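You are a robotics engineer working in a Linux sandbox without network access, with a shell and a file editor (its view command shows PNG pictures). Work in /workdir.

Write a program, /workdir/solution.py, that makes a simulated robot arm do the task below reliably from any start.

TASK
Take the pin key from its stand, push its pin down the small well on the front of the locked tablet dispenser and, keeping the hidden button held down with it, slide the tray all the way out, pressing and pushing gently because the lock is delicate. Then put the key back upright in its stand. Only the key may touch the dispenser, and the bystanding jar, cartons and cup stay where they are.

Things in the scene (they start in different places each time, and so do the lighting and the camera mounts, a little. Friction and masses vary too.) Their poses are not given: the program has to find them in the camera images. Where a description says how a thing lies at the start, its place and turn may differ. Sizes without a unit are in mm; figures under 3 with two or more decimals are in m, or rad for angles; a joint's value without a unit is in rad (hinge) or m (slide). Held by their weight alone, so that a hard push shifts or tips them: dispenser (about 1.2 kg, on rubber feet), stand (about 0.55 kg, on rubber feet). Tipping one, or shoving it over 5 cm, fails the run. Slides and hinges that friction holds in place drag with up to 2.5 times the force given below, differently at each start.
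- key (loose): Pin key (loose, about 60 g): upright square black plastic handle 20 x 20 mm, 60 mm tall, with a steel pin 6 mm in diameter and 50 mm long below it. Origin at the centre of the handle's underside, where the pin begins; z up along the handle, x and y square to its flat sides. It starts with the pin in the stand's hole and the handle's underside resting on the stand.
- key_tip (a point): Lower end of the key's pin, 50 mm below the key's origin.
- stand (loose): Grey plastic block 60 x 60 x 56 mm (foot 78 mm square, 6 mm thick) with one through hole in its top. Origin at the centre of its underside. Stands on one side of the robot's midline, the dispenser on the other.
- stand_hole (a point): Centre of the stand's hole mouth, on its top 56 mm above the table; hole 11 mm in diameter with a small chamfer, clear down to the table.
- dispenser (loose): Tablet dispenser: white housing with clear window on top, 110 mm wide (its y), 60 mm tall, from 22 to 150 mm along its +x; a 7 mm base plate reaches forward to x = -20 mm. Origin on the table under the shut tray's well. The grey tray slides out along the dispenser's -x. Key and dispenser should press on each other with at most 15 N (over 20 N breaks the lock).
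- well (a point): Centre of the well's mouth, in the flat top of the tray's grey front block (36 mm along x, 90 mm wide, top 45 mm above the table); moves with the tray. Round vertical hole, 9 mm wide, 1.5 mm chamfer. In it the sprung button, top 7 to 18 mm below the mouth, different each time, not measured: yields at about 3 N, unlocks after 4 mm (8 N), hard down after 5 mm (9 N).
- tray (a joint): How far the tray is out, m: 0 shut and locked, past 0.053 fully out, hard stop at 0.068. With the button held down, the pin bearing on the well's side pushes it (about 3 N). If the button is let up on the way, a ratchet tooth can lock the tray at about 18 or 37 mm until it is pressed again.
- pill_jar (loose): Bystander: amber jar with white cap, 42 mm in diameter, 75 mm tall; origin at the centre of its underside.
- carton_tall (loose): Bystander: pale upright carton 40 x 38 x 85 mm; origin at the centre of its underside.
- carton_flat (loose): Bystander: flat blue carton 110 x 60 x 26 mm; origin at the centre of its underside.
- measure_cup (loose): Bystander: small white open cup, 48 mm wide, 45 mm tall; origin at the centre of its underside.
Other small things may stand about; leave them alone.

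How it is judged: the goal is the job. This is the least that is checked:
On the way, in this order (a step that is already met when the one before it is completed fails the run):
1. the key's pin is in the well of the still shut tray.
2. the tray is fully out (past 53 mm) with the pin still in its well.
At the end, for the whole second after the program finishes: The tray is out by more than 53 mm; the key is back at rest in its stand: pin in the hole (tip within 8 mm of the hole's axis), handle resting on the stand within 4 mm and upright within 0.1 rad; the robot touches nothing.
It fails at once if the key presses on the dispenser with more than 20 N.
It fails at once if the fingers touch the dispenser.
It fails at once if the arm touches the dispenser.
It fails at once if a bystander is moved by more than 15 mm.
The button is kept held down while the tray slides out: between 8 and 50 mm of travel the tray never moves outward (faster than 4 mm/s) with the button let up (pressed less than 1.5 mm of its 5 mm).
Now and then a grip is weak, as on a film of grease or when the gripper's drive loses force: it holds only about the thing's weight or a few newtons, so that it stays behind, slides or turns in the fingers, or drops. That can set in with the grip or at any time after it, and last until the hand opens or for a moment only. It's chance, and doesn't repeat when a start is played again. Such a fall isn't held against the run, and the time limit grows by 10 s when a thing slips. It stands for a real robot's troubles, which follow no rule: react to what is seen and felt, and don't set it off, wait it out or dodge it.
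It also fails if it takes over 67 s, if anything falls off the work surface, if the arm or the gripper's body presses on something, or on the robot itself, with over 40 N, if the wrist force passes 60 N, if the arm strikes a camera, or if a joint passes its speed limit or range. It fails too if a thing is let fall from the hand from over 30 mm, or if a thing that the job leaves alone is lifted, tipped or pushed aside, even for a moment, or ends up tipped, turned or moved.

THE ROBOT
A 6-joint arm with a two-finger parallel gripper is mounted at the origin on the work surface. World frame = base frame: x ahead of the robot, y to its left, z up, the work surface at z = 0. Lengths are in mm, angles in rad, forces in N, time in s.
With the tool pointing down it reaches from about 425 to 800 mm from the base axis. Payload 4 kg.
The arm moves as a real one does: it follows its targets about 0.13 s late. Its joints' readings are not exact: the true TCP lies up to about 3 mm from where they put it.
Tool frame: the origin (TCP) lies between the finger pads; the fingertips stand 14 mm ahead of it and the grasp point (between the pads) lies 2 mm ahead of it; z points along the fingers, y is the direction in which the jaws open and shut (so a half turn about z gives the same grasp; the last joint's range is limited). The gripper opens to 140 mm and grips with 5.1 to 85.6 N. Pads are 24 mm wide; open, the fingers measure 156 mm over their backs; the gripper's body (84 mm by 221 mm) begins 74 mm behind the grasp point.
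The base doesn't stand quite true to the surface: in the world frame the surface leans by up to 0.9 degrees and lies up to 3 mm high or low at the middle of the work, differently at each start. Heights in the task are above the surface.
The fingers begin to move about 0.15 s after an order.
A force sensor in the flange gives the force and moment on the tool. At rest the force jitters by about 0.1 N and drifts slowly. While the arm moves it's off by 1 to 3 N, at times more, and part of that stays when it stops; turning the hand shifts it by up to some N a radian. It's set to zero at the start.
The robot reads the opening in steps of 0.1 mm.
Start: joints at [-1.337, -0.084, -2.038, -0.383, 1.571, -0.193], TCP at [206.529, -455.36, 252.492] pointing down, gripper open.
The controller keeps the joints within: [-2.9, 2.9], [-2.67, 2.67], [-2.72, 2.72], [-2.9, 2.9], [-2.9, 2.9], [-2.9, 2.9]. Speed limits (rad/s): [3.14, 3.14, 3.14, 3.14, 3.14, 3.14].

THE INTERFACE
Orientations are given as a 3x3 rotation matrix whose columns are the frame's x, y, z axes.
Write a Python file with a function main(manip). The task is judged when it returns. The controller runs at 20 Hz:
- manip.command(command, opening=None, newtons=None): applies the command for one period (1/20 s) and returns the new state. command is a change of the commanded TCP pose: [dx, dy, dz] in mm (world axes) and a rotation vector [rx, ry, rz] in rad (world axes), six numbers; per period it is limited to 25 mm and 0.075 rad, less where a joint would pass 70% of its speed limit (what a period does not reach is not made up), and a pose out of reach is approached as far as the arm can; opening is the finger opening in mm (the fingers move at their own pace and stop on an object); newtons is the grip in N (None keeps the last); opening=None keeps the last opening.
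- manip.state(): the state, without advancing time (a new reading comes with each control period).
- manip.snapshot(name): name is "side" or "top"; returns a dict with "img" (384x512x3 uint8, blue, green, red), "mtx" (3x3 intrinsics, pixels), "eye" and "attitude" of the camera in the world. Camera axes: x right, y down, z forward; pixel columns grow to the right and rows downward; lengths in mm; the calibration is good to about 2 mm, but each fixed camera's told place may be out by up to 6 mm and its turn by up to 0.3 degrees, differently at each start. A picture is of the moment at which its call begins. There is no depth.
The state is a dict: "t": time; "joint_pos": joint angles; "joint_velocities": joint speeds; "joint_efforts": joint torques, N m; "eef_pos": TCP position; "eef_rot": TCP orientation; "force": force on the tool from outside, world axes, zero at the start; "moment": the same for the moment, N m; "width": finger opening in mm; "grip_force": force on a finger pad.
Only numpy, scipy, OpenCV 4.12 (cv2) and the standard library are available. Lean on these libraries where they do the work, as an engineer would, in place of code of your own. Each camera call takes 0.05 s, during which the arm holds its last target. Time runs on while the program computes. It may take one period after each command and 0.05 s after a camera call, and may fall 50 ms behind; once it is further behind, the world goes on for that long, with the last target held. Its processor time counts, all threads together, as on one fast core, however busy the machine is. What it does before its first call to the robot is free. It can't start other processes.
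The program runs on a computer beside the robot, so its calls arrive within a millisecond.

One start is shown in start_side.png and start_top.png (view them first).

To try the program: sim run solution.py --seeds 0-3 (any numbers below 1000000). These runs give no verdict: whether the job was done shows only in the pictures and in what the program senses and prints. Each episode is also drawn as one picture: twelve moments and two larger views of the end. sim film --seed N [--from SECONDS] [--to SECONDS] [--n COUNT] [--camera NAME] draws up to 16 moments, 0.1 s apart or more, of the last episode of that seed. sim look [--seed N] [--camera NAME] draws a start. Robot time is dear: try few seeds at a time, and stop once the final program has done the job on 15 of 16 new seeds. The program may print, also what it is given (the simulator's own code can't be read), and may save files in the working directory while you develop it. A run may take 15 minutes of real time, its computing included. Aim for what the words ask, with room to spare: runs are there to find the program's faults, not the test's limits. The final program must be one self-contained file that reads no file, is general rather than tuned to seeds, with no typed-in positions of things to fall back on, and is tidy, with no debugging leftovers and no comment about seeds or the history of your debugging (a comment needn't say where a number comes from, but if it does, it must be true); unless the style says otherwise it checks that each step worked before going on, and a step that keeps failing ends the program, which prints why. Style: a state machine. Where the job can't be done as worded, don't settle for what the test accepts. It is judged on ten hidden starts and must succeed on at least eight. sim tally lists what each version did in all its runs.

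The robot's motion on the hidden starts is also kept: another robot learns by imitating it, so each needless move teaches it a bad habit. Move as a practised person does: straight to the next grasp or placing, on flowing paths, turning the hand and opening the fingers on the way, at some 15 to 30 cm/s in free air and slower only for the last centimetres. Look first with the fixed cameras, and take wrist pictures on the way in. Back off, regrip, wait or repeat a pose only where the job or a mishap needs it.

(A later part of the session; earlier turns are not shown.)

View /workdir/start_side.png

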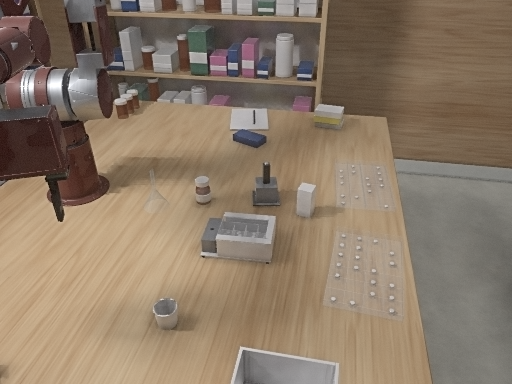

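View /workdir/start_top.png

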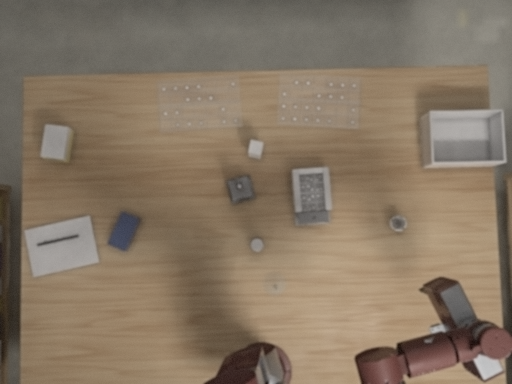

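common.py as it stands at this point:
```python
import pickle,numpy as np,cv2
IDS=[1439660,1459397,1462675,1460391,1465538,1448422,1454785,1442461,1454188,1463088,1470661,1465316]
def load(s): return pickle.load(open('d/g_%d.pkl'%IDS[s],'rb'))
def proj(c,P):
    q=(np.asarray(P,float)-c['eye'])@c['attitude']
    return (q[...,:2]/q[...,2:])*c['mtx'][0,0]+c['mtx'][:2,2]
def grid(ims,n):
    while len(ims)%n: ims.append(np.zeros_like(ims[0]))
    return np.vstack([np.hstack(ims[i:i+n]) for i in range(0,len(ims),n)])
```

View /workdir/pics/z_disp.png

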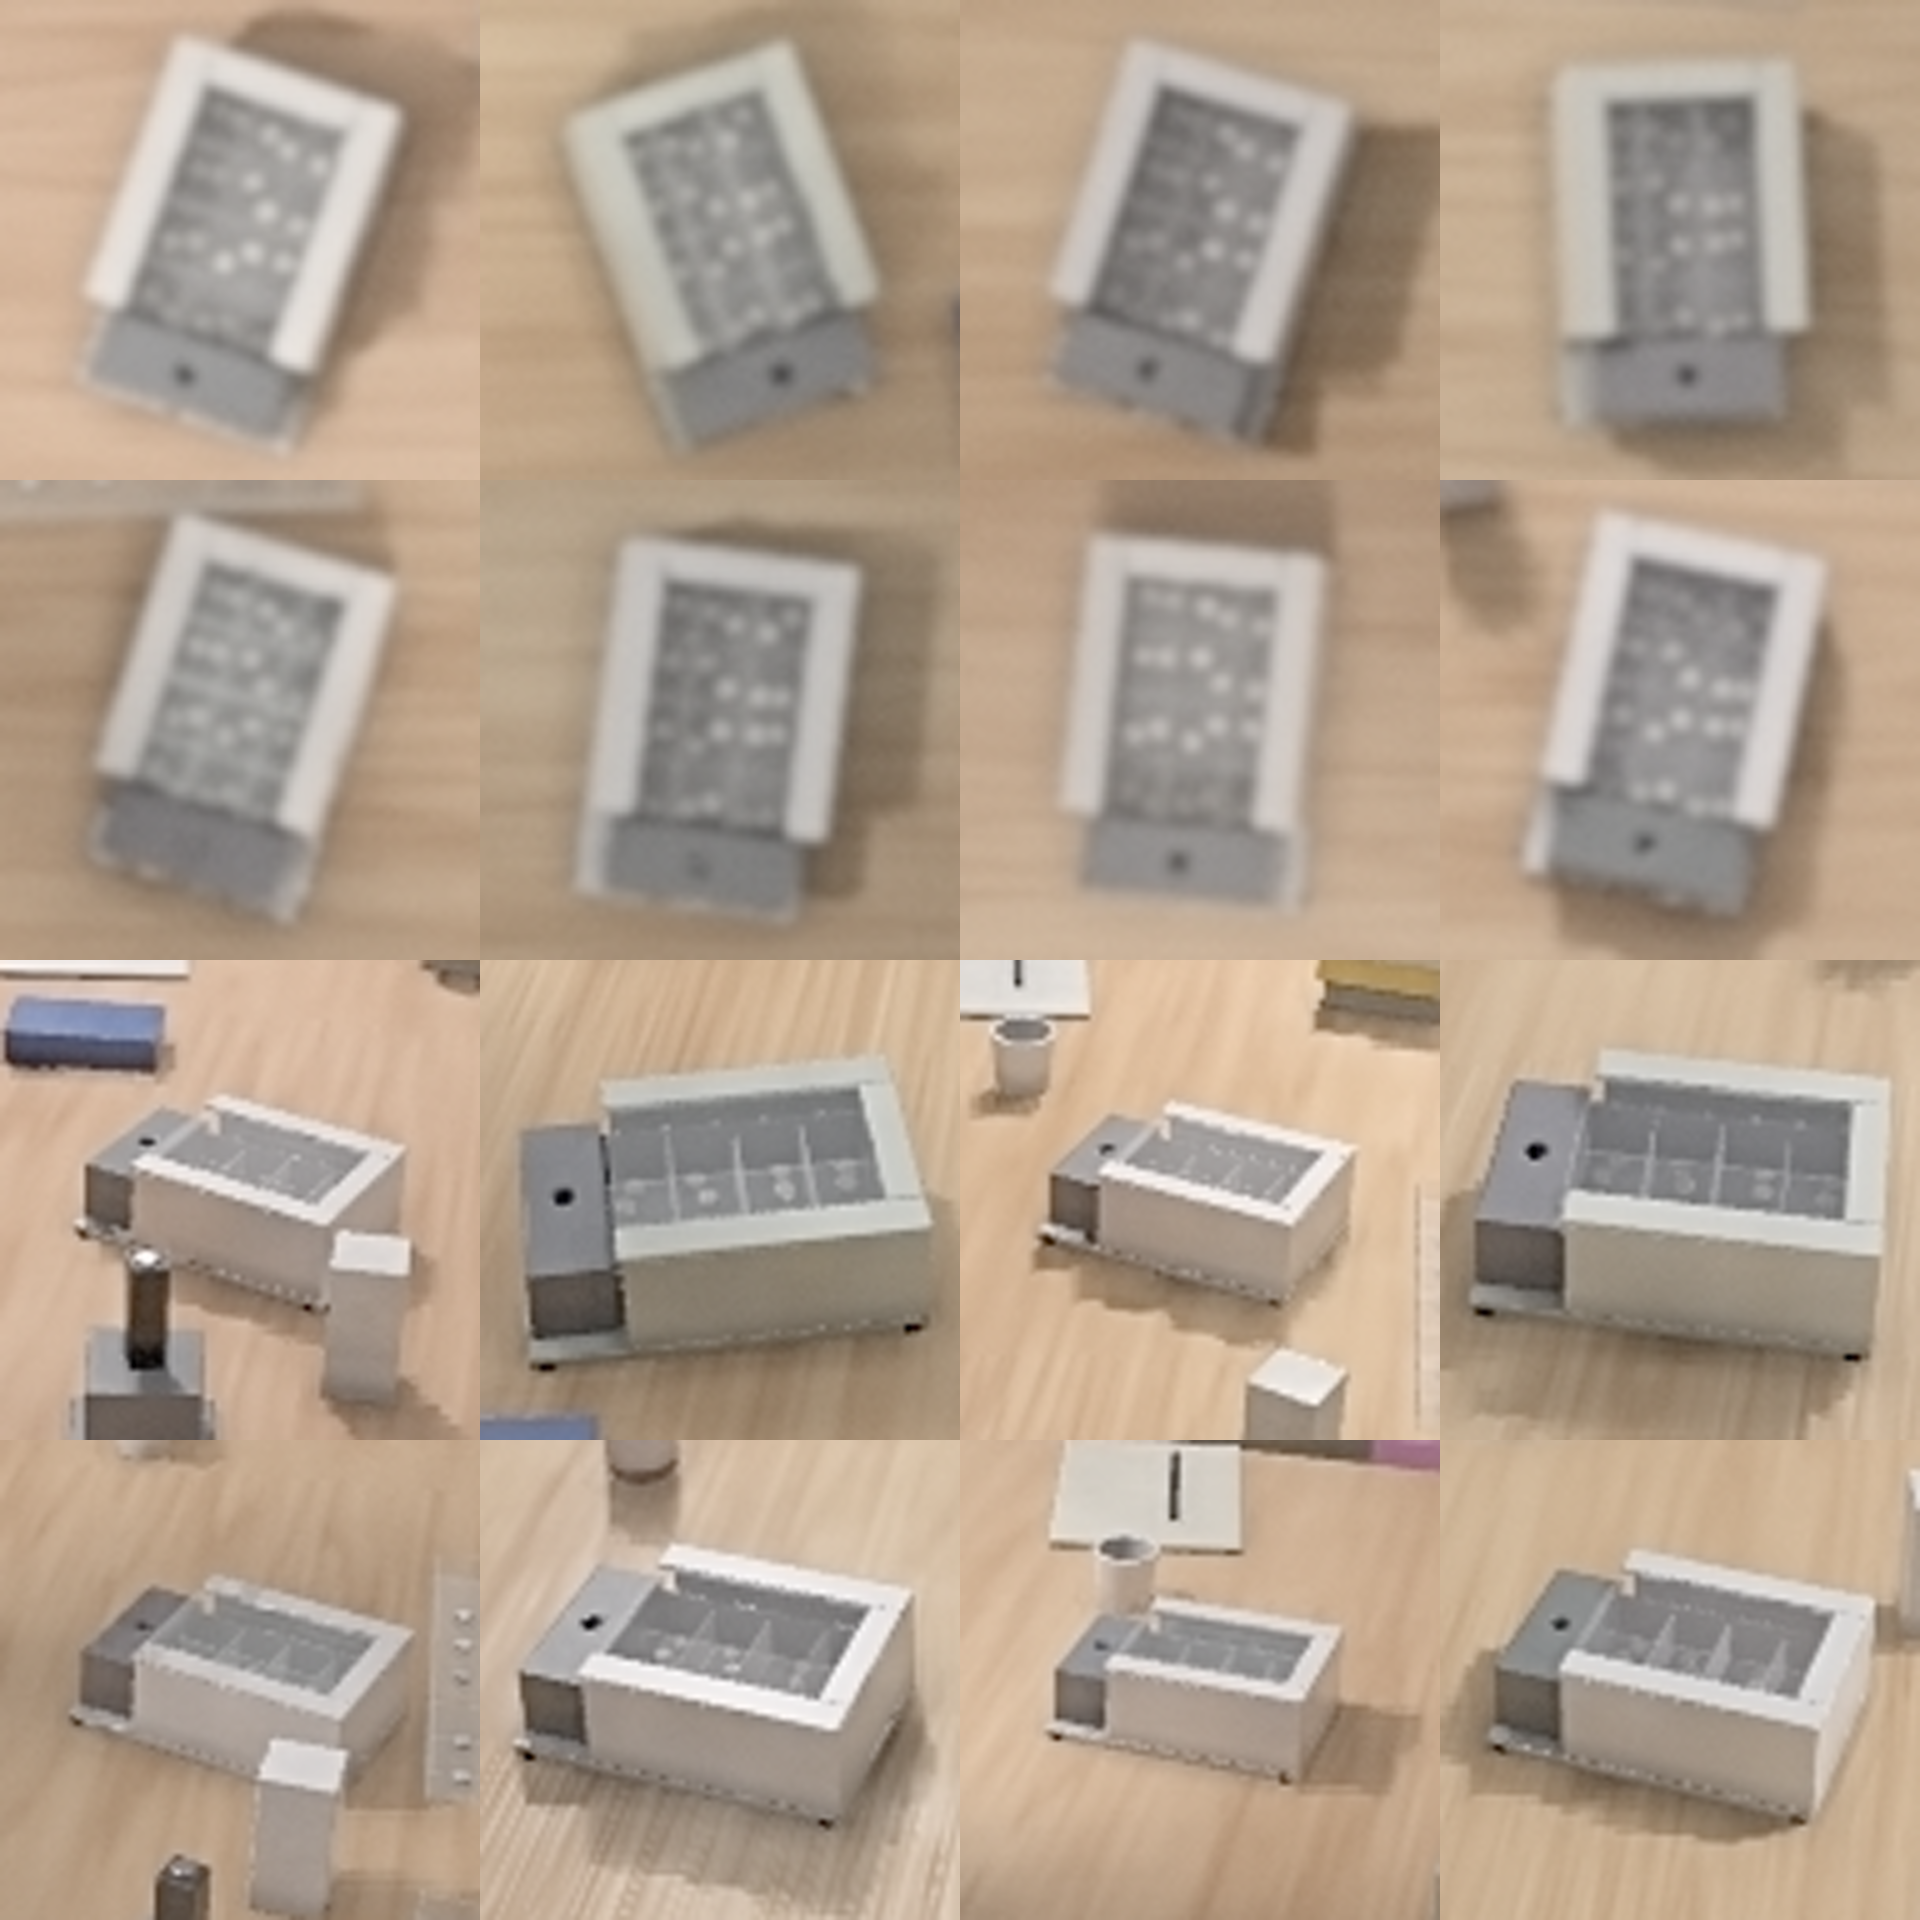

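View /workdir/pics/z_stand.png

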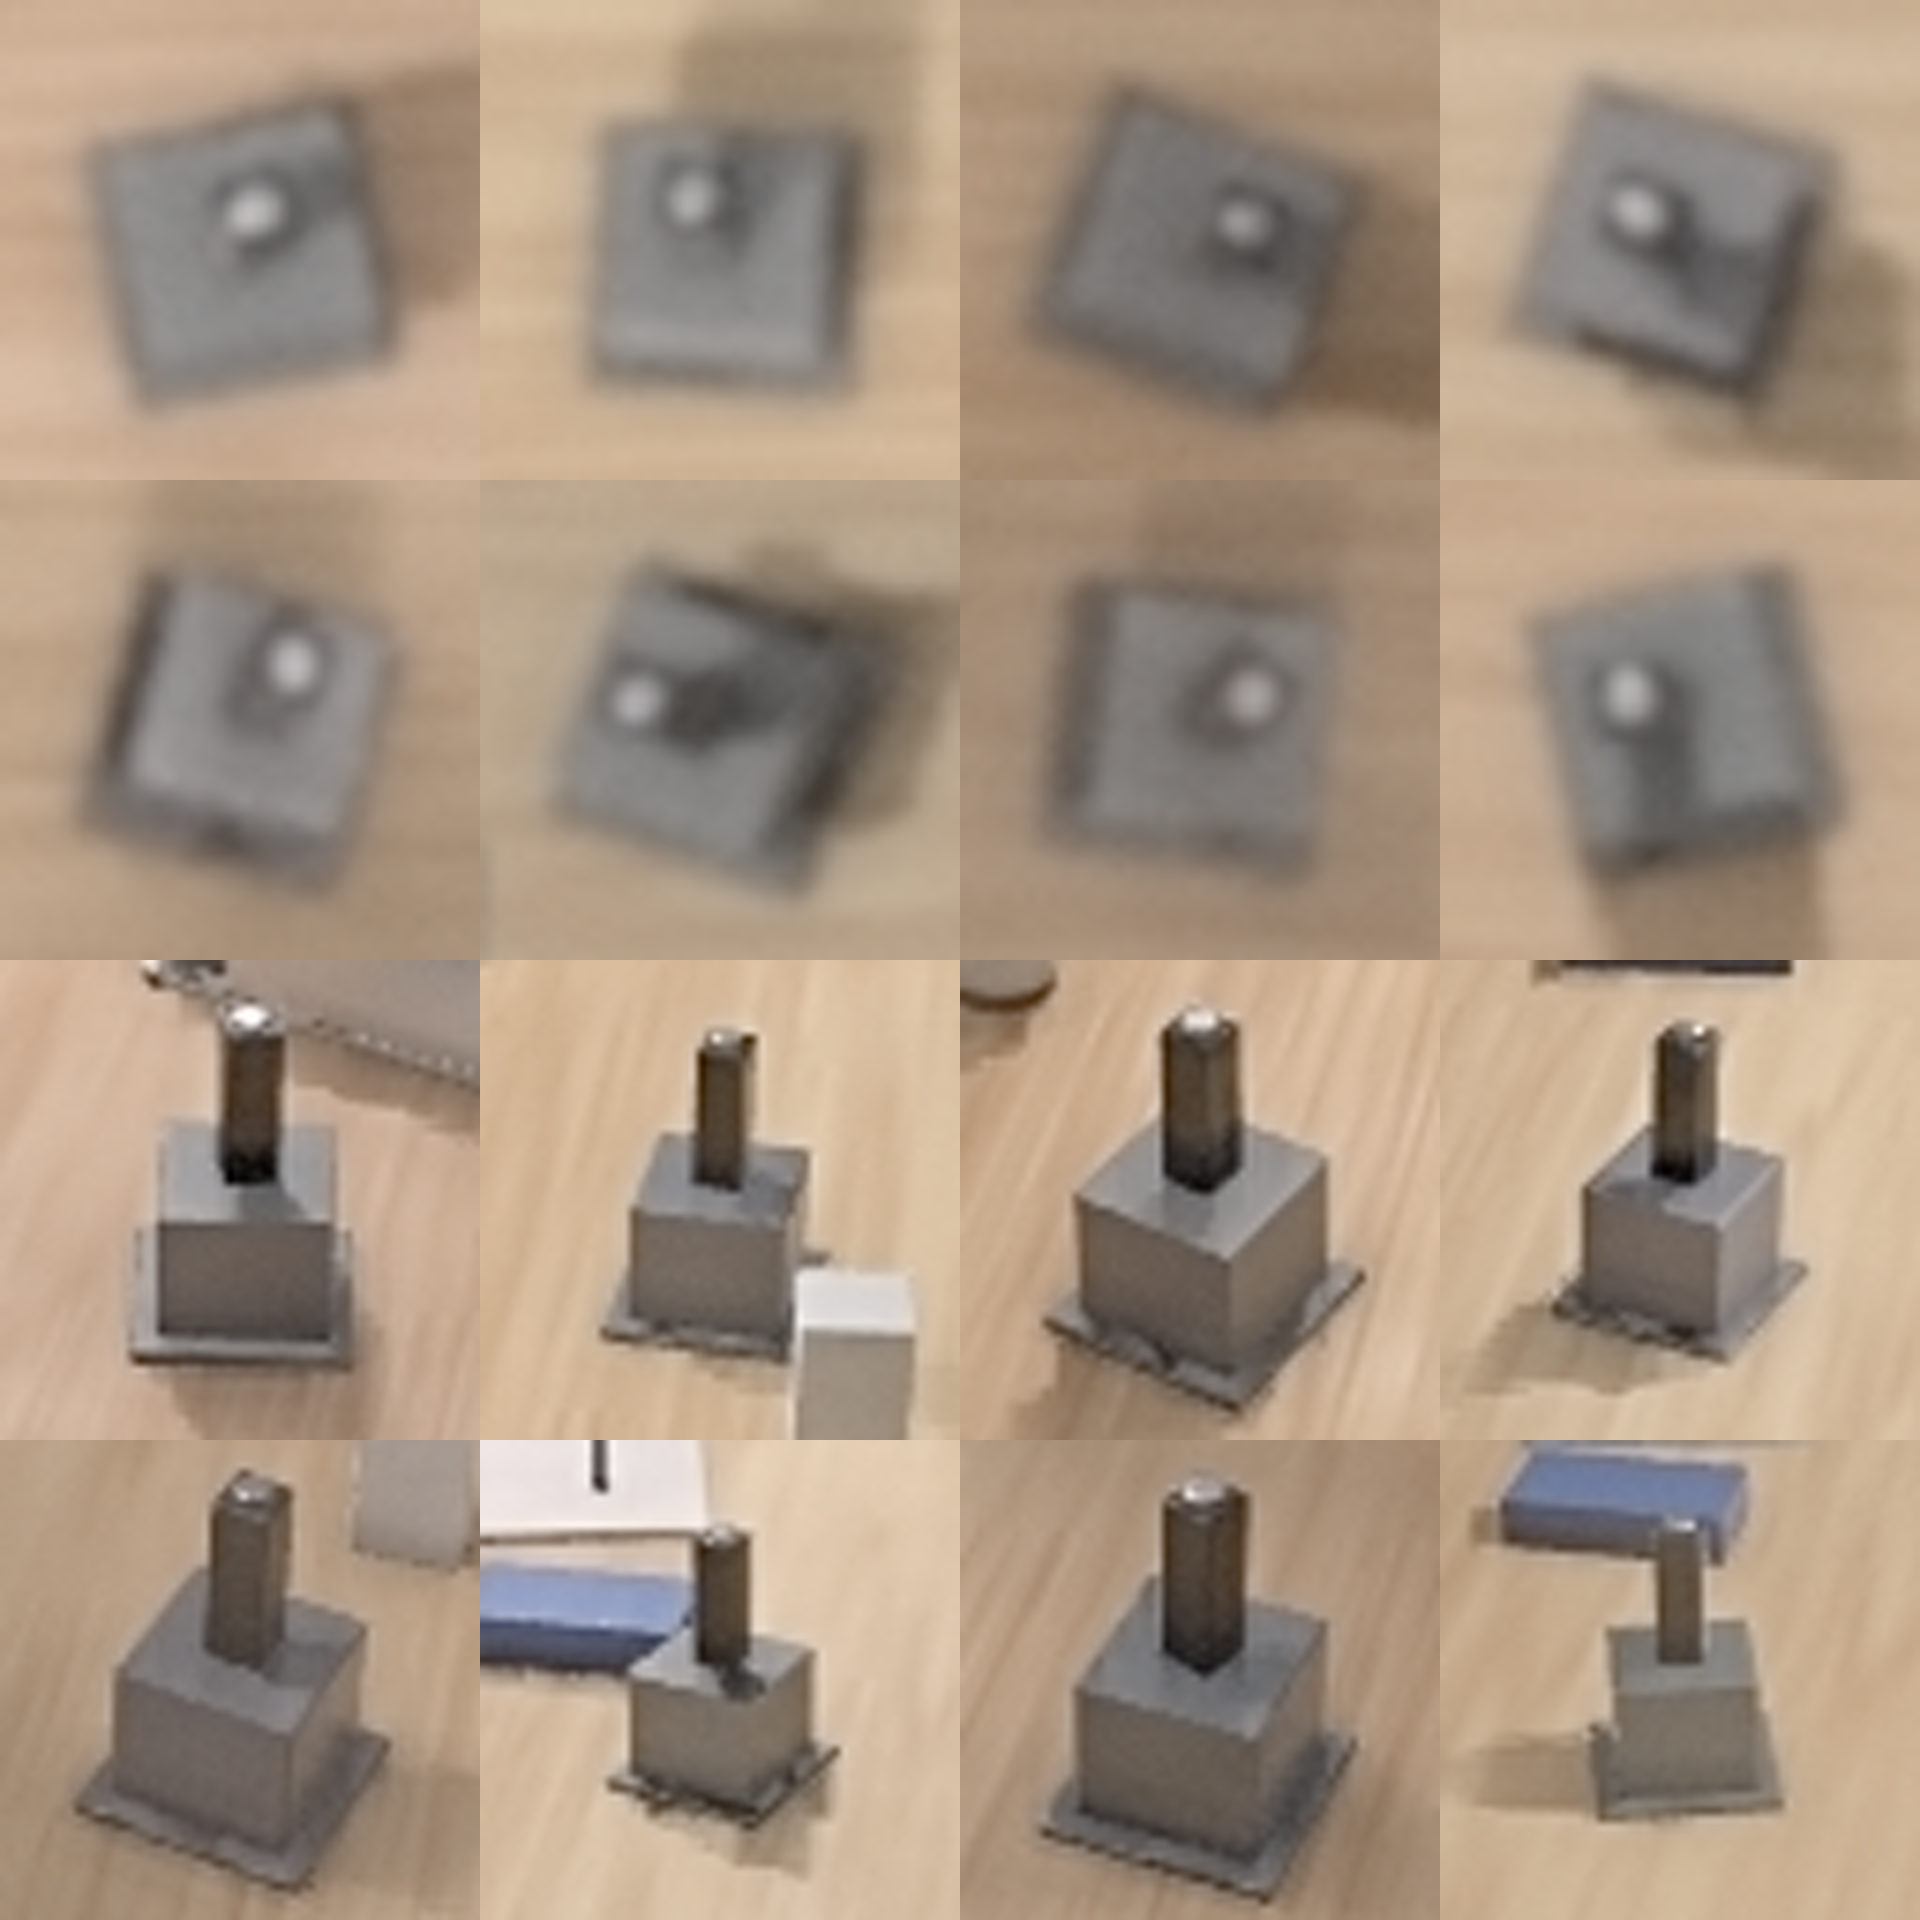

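```bash
cd /workdir; cat > hand.py <<'E'
import numpy as np, pickle
from scipy.spatial.transform import Rotation as Rot
def down(yaw):
    c,s=np.cos(yaw),np.sin(yaw)   # jaw axis heading
    y=np.array([c,s,0]);z=np.array([0,0,-1.]);return np.column_stack([np.cross(y,z),y,z])
def main(m):
    s=m.state(); P=s['eef_pos'].copy(); R=s['eef_rot'].copy()
    log=[];shots=[]
    def shot():
        shots.append(dict(s=m.state(),top=m.snapshot('top'),side=m.snapshot('side')))
    shot()
    for p,yaw,o in [((560,-250,200),-2.8,60),((620,-120,180),-3.4,60),((560,120,180),-3.1,20),((600,280,200),-2.6,60),((520,200,220),-2.2,100),((660,0,250),-3.6,60)]:
        p=np.array(p,float); rv=Rot.from_matrix(down(yaw)@R.T).as_rotvec(); d=p-P
        n=int(max(np.linalg.norm(d)/10,np.linalg.norm(rv)/.04,14))
        u=np.linspace(0,1,n+1);u=u**3*(10-15*u+6*u*u)
        for du in np.diff(u):
            P=P+d*du
            s=m.command(np.r_[d*du,rv*du],o,40); log.append((P,s))
        R=down(yaw)
        for i in range(12): s=m.command(np.zeros(6)); log.append((P,s))
        shot()
        print(np.round(s['eef_pos']-P,2),np.round(s['joint_pos'],2),np.round(s['force'],2),np.round(Rot.from_matrix(s['eef_rot']@R.T).as_rotvec(),4))
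    pickle.dump((log,shots),open('d/h_%d.pkl'%int(shots[0]['top']['eye'][2]*1000),'wb'))
E
sim run hand.py --seeds 0-1; python3 -c "
from common import *
log,sh=pickle.load(open('d/h_%d.pkl'%IDS[0],'rb'))
for n in ('top','side'):
  ims=[]
  for k in sh[1:]:
    c=proj(k[n],k['s']['eef_pos']+[0,0,60 if n=='side' else 150]); r=75
    im=cv2.getRectSubPix(k[n]['img'],(2*r,2*r),tuple(c)); im=np.clip(255*(im/255)**0.7,0,255).astype(np.uint8)
    ims.append(cv2.resize(im,(640,640),interpolation=cv2.INTER_CUBIC))
  cv2.imwrite('pics/h_%s.png'%n,grid(ims,3))
np.set_printoptions(precision=2,suppress=True,linewidth=150)
for P,s in log[:75:2]: print(round(s['t'],2),P,s['eef_pos']-P,s['force'],s['moment'],s['width'])
"
```

View /workdir/pics/h_top.png

View /workdir/pics/h_side.png

```text
seed 0: ran (12.85 s)
  peaks (forces smoothed over 0.04 s; joint_speed as a share of its limit): {'wrist_N': 2.02, 'joint_speed': 0.61}
  printed:
    [ 0.17 -1.3   1.16] [-0.58  0.34 -1.74 -0.51  1.57  0.65] [-0.06 -0.11 -0.54] [-0.0049 -0.0007 -0.0003]
    [ 0.15 -1.24  0.97] [-0.34  0.42 -1.69 -0.54  1.57  1.49] [ 5.7  -3.49 -0.04] [-0.0044  0.0026 -0.0002]
    [ 0.34 -1.5   1.31] [ 0.04  0.26 -1.92 -0.61  1.57  1.57] [ 3.81 -1.24 -0.03] [-0.0048  0.0004 -0.0006]
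    [ 0.16 -1.34  0.69] [ 0.29  0.48 -1.54 -0.44  1.57  1.32] [-1.27  0.04 -0.37] [-0.0047 -0.001  -0.0003]
    [ 0.27 -1.12  1.27] [ 0.19  0.14 -1.92 -0.49  1.57  0.82] [-5.49 -0.17  0.05] [-0.0037 -0.0035  0.0001]
    [ 0.21 -1.04  0.82] [-0.15  0.42 -1.45 -0.3   1.57  1.88] [ 6.63 -4.99 -0.75] [-0.0037  0.0034  0.0001]
seed 1: ran (12.85 s)
  peaks (forces smoothed over 0.04 s; joint_speed as a share of its limit): {'wrist_N': 2.03, 'joint_speed': 0.61}
  printed:
    [ 0.25 -1.25  1.16] [-0.58  0.34 -1.74 -0.51  1.57  0.65] [-0.8  -0.21 -0.27] [-0.0049 -0.0007 -0.0001]
    [ 0.23 -1.18  0.96] [-0.34  0.42 -1.69 -0.54  1.57  1.49] [-4.92 -1.28 -0.27] [-0.0043  0.0025  0.    ]
    [ 0.43 -1.45  1.3 ] [ 0.04  0.26 -1.92 -0.61  1.57  1.57] [-2.68 -1.15  0.56] [-0.0047  0.0003 -0.0005]
    [ 0.24 -1.3   0.68] [ 0.29  0.48 -1.54 -0.44  1.57  1.32] [0.31 0.57 0.03] [-0.0047 -0.001  -0.0001]
    [ 0.34 -1.06  1.26] [ 0.19  0.14 -1.92 -0.49  1.57  0.82] [2.34 3.19 0.63] [-0.0036 -0.0035  0.0003]
    [ 0.29 -1.03  0.8 ] [-0.15  0.42 -1.45 -0.3   1.57  1.88] [-5.82 -0.98 -0.27] [-0.0037  0.0033  0.0002]
seed 0 drawn, picture: /workdir/pics/film_16_0.png
seed 1 drawn, picture: /workdir/pics/film_16_1.png
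2 run
0.15 [ 206.34 -454.13  251.35] [-0.06 -0.05  0.03] [-0.02  0.13 -0.08] [ 0.   -0.01 -0.  ] 140.5
0.25 [ 207.53 -453.44  251.17] [-1.24 -0.73  0.21] [-0.23 -0.34  0.01] [0.   0.01 0.02] 140.5
0.35 [ 211.59 -451.1   250.58] [-4.31 -2.95  1.11] [-0.58  0.44  0.13] [-0.03  0.05  0.  ] 126.7
0.45 [ 219.69 -446.42  249.41] [-8.59 -6.31  2.72] [-0.76 -0.63  0.62] [-0.05  0.08 -0.01] 105.4
0.55 [ 232.47 -439.05  247.55] [-13.87  -9.25   3.19] [-1.39 -0.45 -0.95] [-0.04  0.08  0.01] 83.20000000000002
0.65 [ 250.06 -428.89  245.  ] [-19.38 -12.52   4.  ] [-1.39  0.42  0.28] [-0.03  0.07  0.01] 64.30000000000001
0.75 [ 272.22 -416.1   241.78] [-24.81 -15.85   5.5 ] [-2.47 -1.24  1.02] [-0.03  0.09  0.01] 60.50000000000001
0.85 [ 298.36 -401.02  237.99] [-29.71 -18.92   6.58] [-0.67 -1.75  0.28] [-0.04  0.07 -0.  ] 60.1
0.95 [ 327.62 -384.13  233.74] [-33.69 -21.27   7.13] [-1.42 -1.69 -0.54] [-0.03  0.06 -0.  ] 60.00000000000001
1.05 [ 358.97 -366.03  229.19] [-36.74 -22.42   6.75] [-0.69 -0.17 -0.13] [-0.    0.06  0.  ] 60.00000000000001
1.15 [ 391.23 -347.41  224.5 ] [-38.25 -23.32   6.98] [ 0.35 -0.29 -0.09] [-0.02  0.04 -0.01] 60.00000000000001
1.25 [ 423.19 -328.97  219.86] [-38.3  -23.33   6.96] [-0.56 -0.24  0.05] [-0.01  0.01 -0.  ] 60.00000000000001
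1.35 [ 453.63 -311.39  215.44] [-36.94 -22.37   6.55] [-0.42  0.71 -1.79] [-0.   -0.01  0.  ] 60.00000000000001
1.45 [ 481.45 -295.34  211.4 ] [-34.2  -20.55   5.9 ] [ 0.23 -1.38 -0.24] [ 0.01 -0.03  0.01] 60.00000000000001
1.55 [ 505.69 -281.35  207.88] [-30.25 -17.97   4.99] [ 0.46  0.77 -0.  ] [ 0.03 -0.03 -0.01] 60.00000000000001
1.65 [ 525.62 -269.84  204.99] [-25.35 -14.82   3.92] [1.18 1.14 0.63] [ 0.04 -0.06 -0.02] 60.00000000000001
1.75 [ 540.81 -261.07  202.79] [-19.79 -11.32   2.77] [ 1.08  1.01 -0.92] [ 0.04 -0.05 -0.01] 60.00000000000001
1.85 [ 551.21 -255.08  201.28] [-13.78  -7.94   1.95] [ 1.67  0.17 -0.65] [ 0.03 -0.07  0.  ] 60.00000000000001
1.95 [ 557.18 -251.63  200.41] [-8.41 -4.85  1.15] [ 2.02  0.48 -0.61] [ 0.07 -0.07  0.  ] 60.00000000000001
2.05 [ 559.62 -250.22  200.06] [-4.05 -2.85  0.9 ] [ 1.43 -0.05 -0.51] [ 0.02 -0.04  0.  ] 60.00000000000001
2.15 [ 560. -250.  200.] [-1.21 -1.71  0.96] [ 0.35  0.35 -0.96] [ 0.02 -0.01 -0.01] 60.00000000000001
2.25 [ 560. -250.  200.] [-0.32 -1.56  1.1 ] [ 0.03  0.13 -0.49] [-0.    0.01  0.  ] 60.00000000000001
2.35 [ 560. -250.  200.] [-0.12 -1.63  1.27] [ 0.12 -0.25 -0.17] [ 0.01  0.02 -0.01] 60.00000000000001
2.45 [ 560. -250.  200.] [-0.03 -1.59  1.28] [-0.07  0.19 -0.61] [ 0.01  0.01 -0.  ] 60.00000000000001
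2.55 [ 560. -250.  200.] [ 0.05 -1.48  1.22] [ 0.14 -0.24 -0.77] [ 0.01  0.   -0.01] 60.00000000000001
2.65 [ 560. -250.  200.] [ 0.12 -1.38  1.19] [ 0.56 -0.08 -0.65] [ 0. -0.  0.] 60.00000000000001
2.75 [ 560. -250.  200.] [ 0.17 -1.3   1.16] [-0.06 -0.11 -0.54] [0.01 0.01 0.01] 60.00000000000001
2.95 [ 561.15 -247.5   199.62] [-0.92 -3.69  1.52] [ 0.25 -0.27 -0.43] [-0.01  0.01  0.01] 60.00000000000001
3.05 [ 567.31 -234.16  197.56] [ -6.13 -14.92   3.21] [ 0.24 -2.37  0.34] [-0.12  0.04  0.01] 60.00000000000001
3.15 [ 579.05 -208.73  193.65] [-12.48 -29.52   5.7 ] [ 0.91 -2.43 -0.45] [-0.17  0.03  0.  ] 60.00000000000001
3.25 [ 593.74 -176.9   188.75] [-16.71 -38.71   6.9 ] [ 2.01 -2.89  0.66] [-0.12 -0.03 -0.01] 60.00000000000001
3.35 [ 607.41 -147.28  184.2 ] [-16.54 -37.98   6.54] [ 3.07 -3.78  0.33] [-0.07 -0.1  -0.01] 60.00000000000001
3.45 [ 616.52 -127.53  181.16] [-12.11 -27.55   4.79] [ 4.71 -1.49  1.04] [ 0.03 -0.21 -0.02] 60.00000000000001
3.55 [ 619.84 -120.35  180.05] [ -5.82 -12.44   2.11] [ 6.65 -2.47 -1.37] [ 0.07 -0.23 -0.  ] 60.00000000000001
3.65 [ 620. -120.  180.] [-1.5  -2.44  0.4 ] [ 5.78 -2.28 -0.79] [ 0.01 -0.22 -0.01] 60.00000000000001
3.75 [ 620. -120.  180.] [-0.31 -0.74  0.35] [ 5.95 -3.3  -0.9 ] [-0.09 -0.18 -0.01] 60.00000000000001
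3.85 [ 620. -120.  180.] [ 0.05 -1.24  0.91] [ 5.78 -4.06 -0.02] [-0.16 -0.19 -0.  ] 60.00000000000001
3.95 [ 620. -120.  180.] [ 0.08 -1.04  0.86] [ 5.78 -3.52 -0.39] [-0.09 -0.18 -0.01] 60.00000000000001
```

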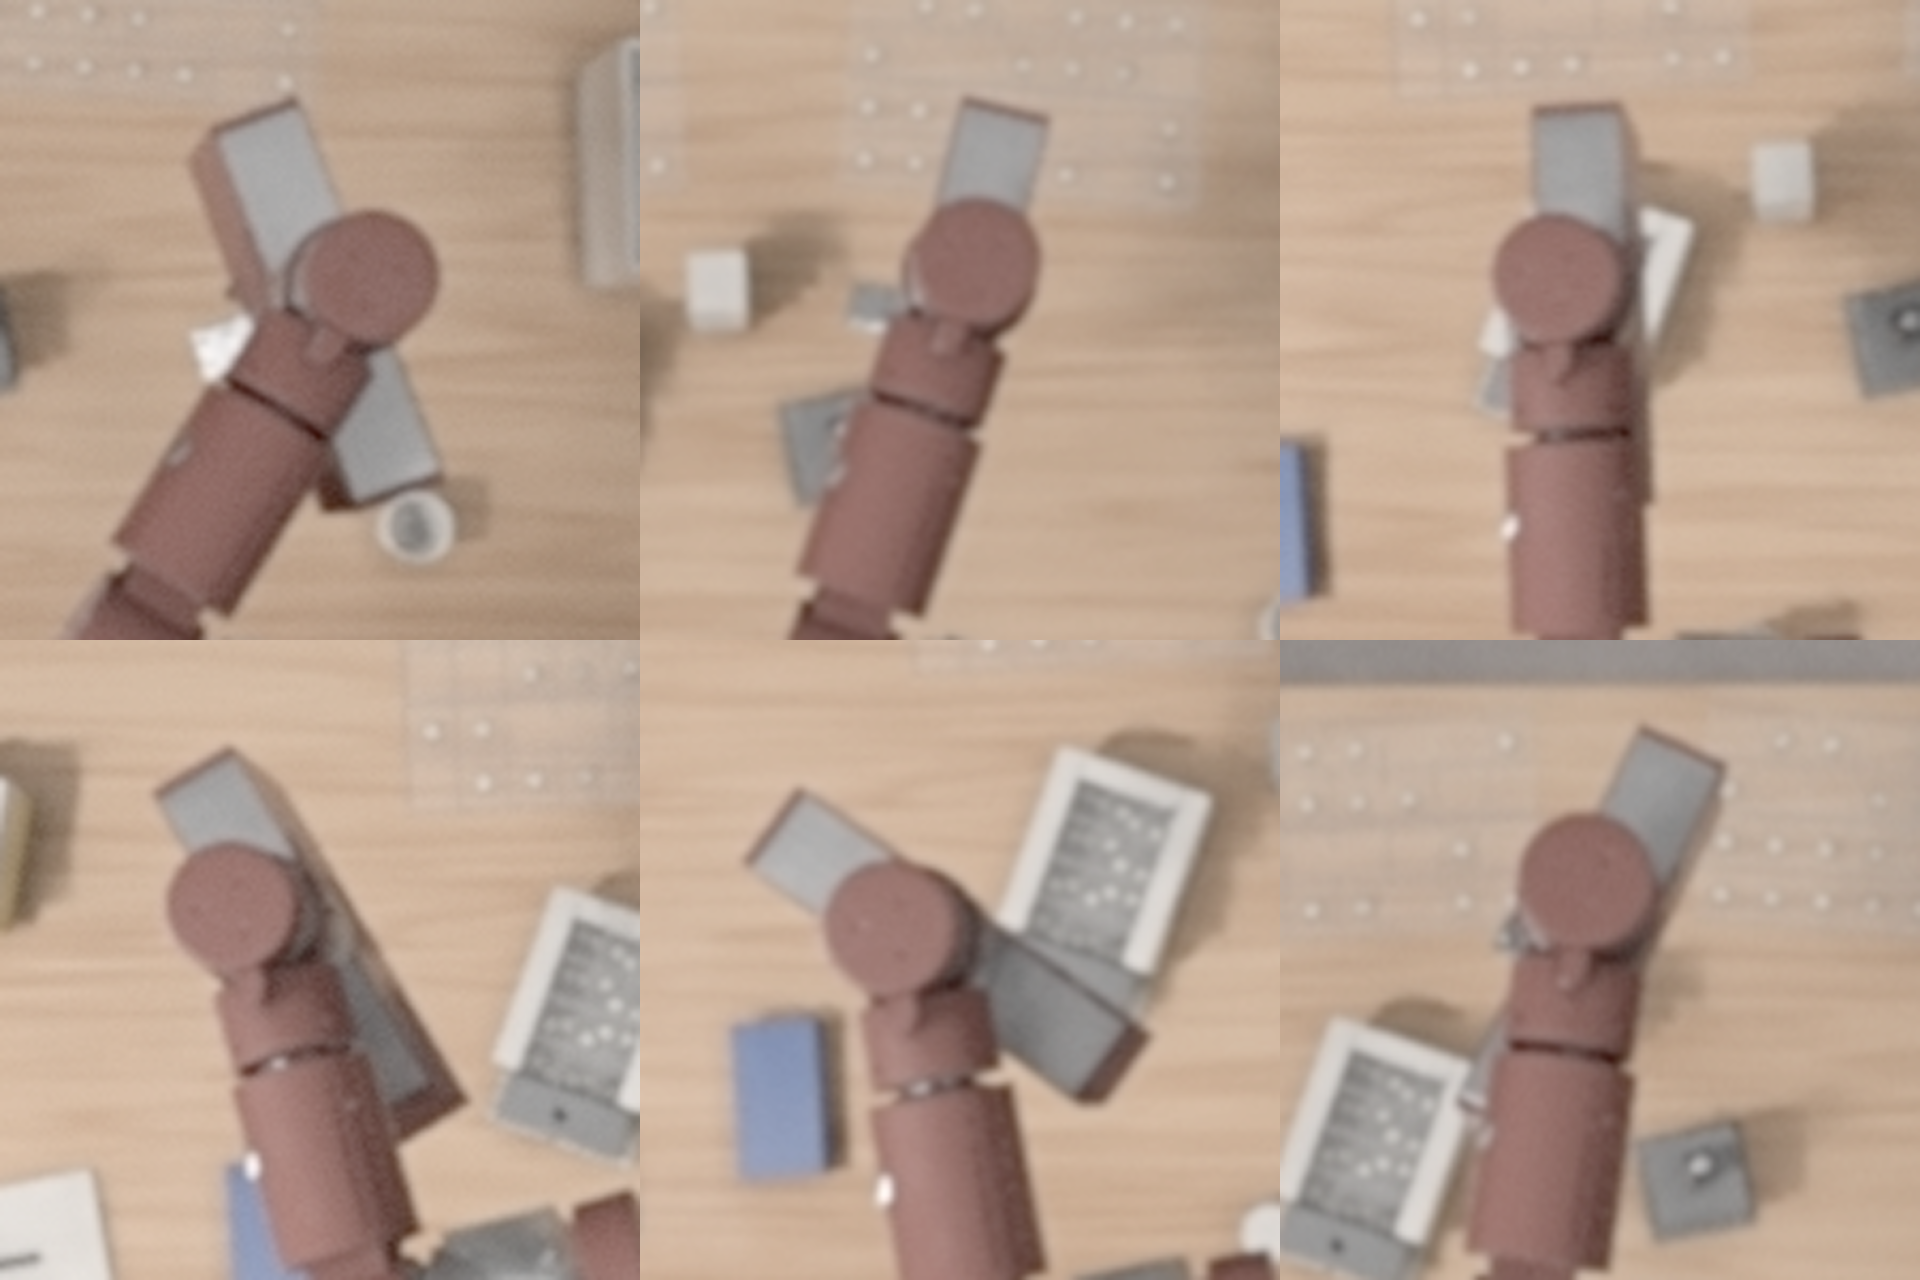

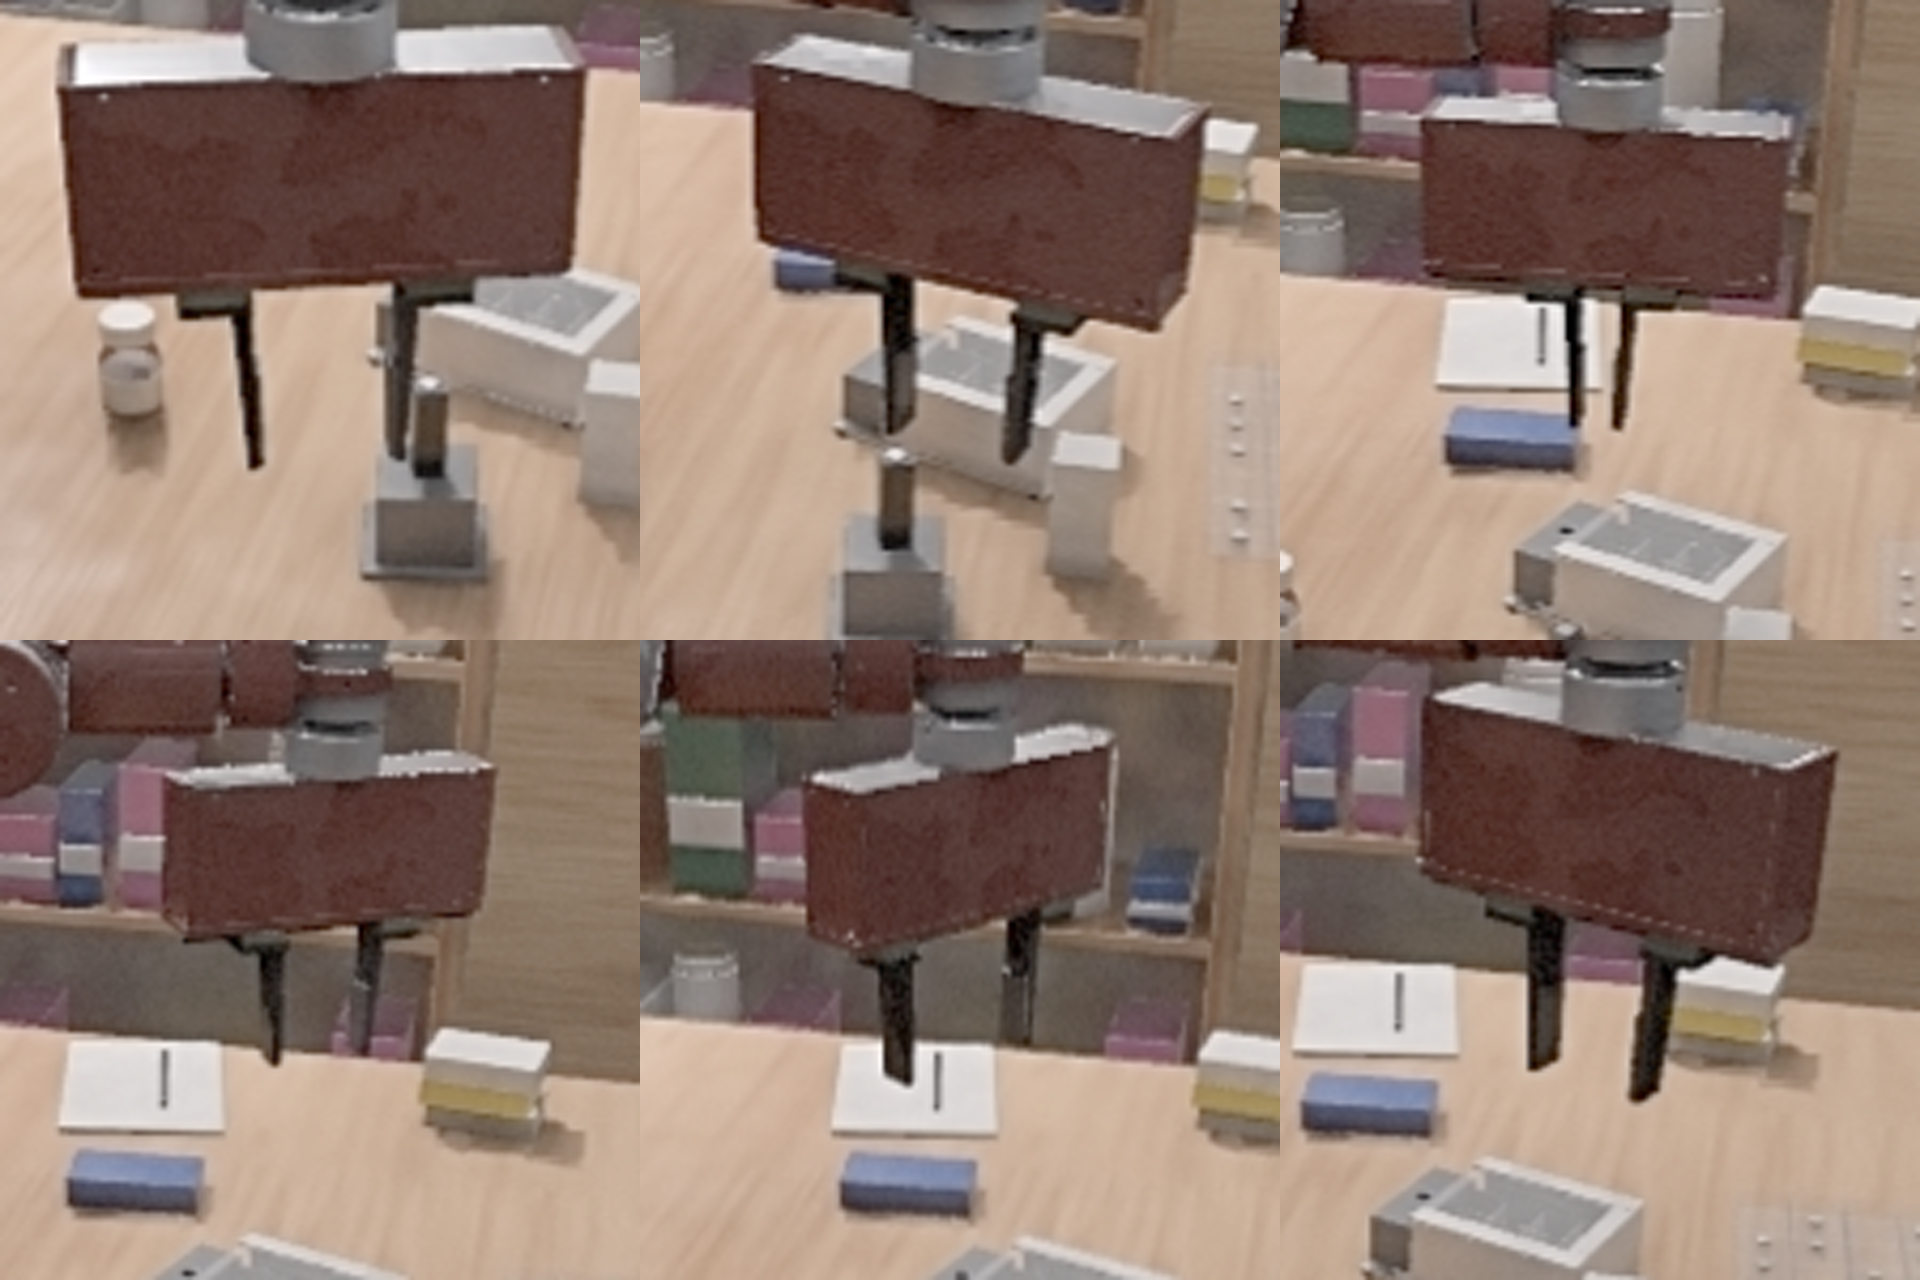

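```bash
cd /workdir; cat > r.py <<'E'
from common import *
# rectified views to read off dimensions
def rect(c,o,ex,ey,w,h,k=3):
    u,v=np.meshgrid(np.arange(-w,w,1/k),np.arange(-h,h,1/k))
    P=o+u[...,None]*ex+v[...,None]*ey
    q=proj(c,P).astype(np.float32)
    im=cv2.remap(c['img'],q[...,0],q[...,1],cv2.INTER_CUBIC); im=np.clip(255*(im/255)**0.7,0,255).astype(np.uint8)
    for g in range(-300,301,50):
        cv2.line(im,(int((g+w)*k),0),(int((g+w)*k),im.shape[0]),(0,255,0) if g else (255,0,0),1)
        cv2.line(im,(0,int((g+h)*k)),(im.shape[1],int((g+h)*k)),(0,255,0) if g else (255,0,0),1)
    return im
ims=[]
for sd in (0,1):
  log,sh=pickle.load(open('d/h_%d.pkl'%IDS[sd],'rb'))
  for i in (1,3,5):
    k=sh[i];R=k['s']['eef_rot'];p=k['s']['eef_pos']
    ims.append(rect(k['side'],p-R[:,2]*200,-R[:,1],R[:,2],150,230,2))
cv2.imwrite('pics/r.png',grid(ims,3))
E
python3 r.py
```

View /workdir/pics/r.png

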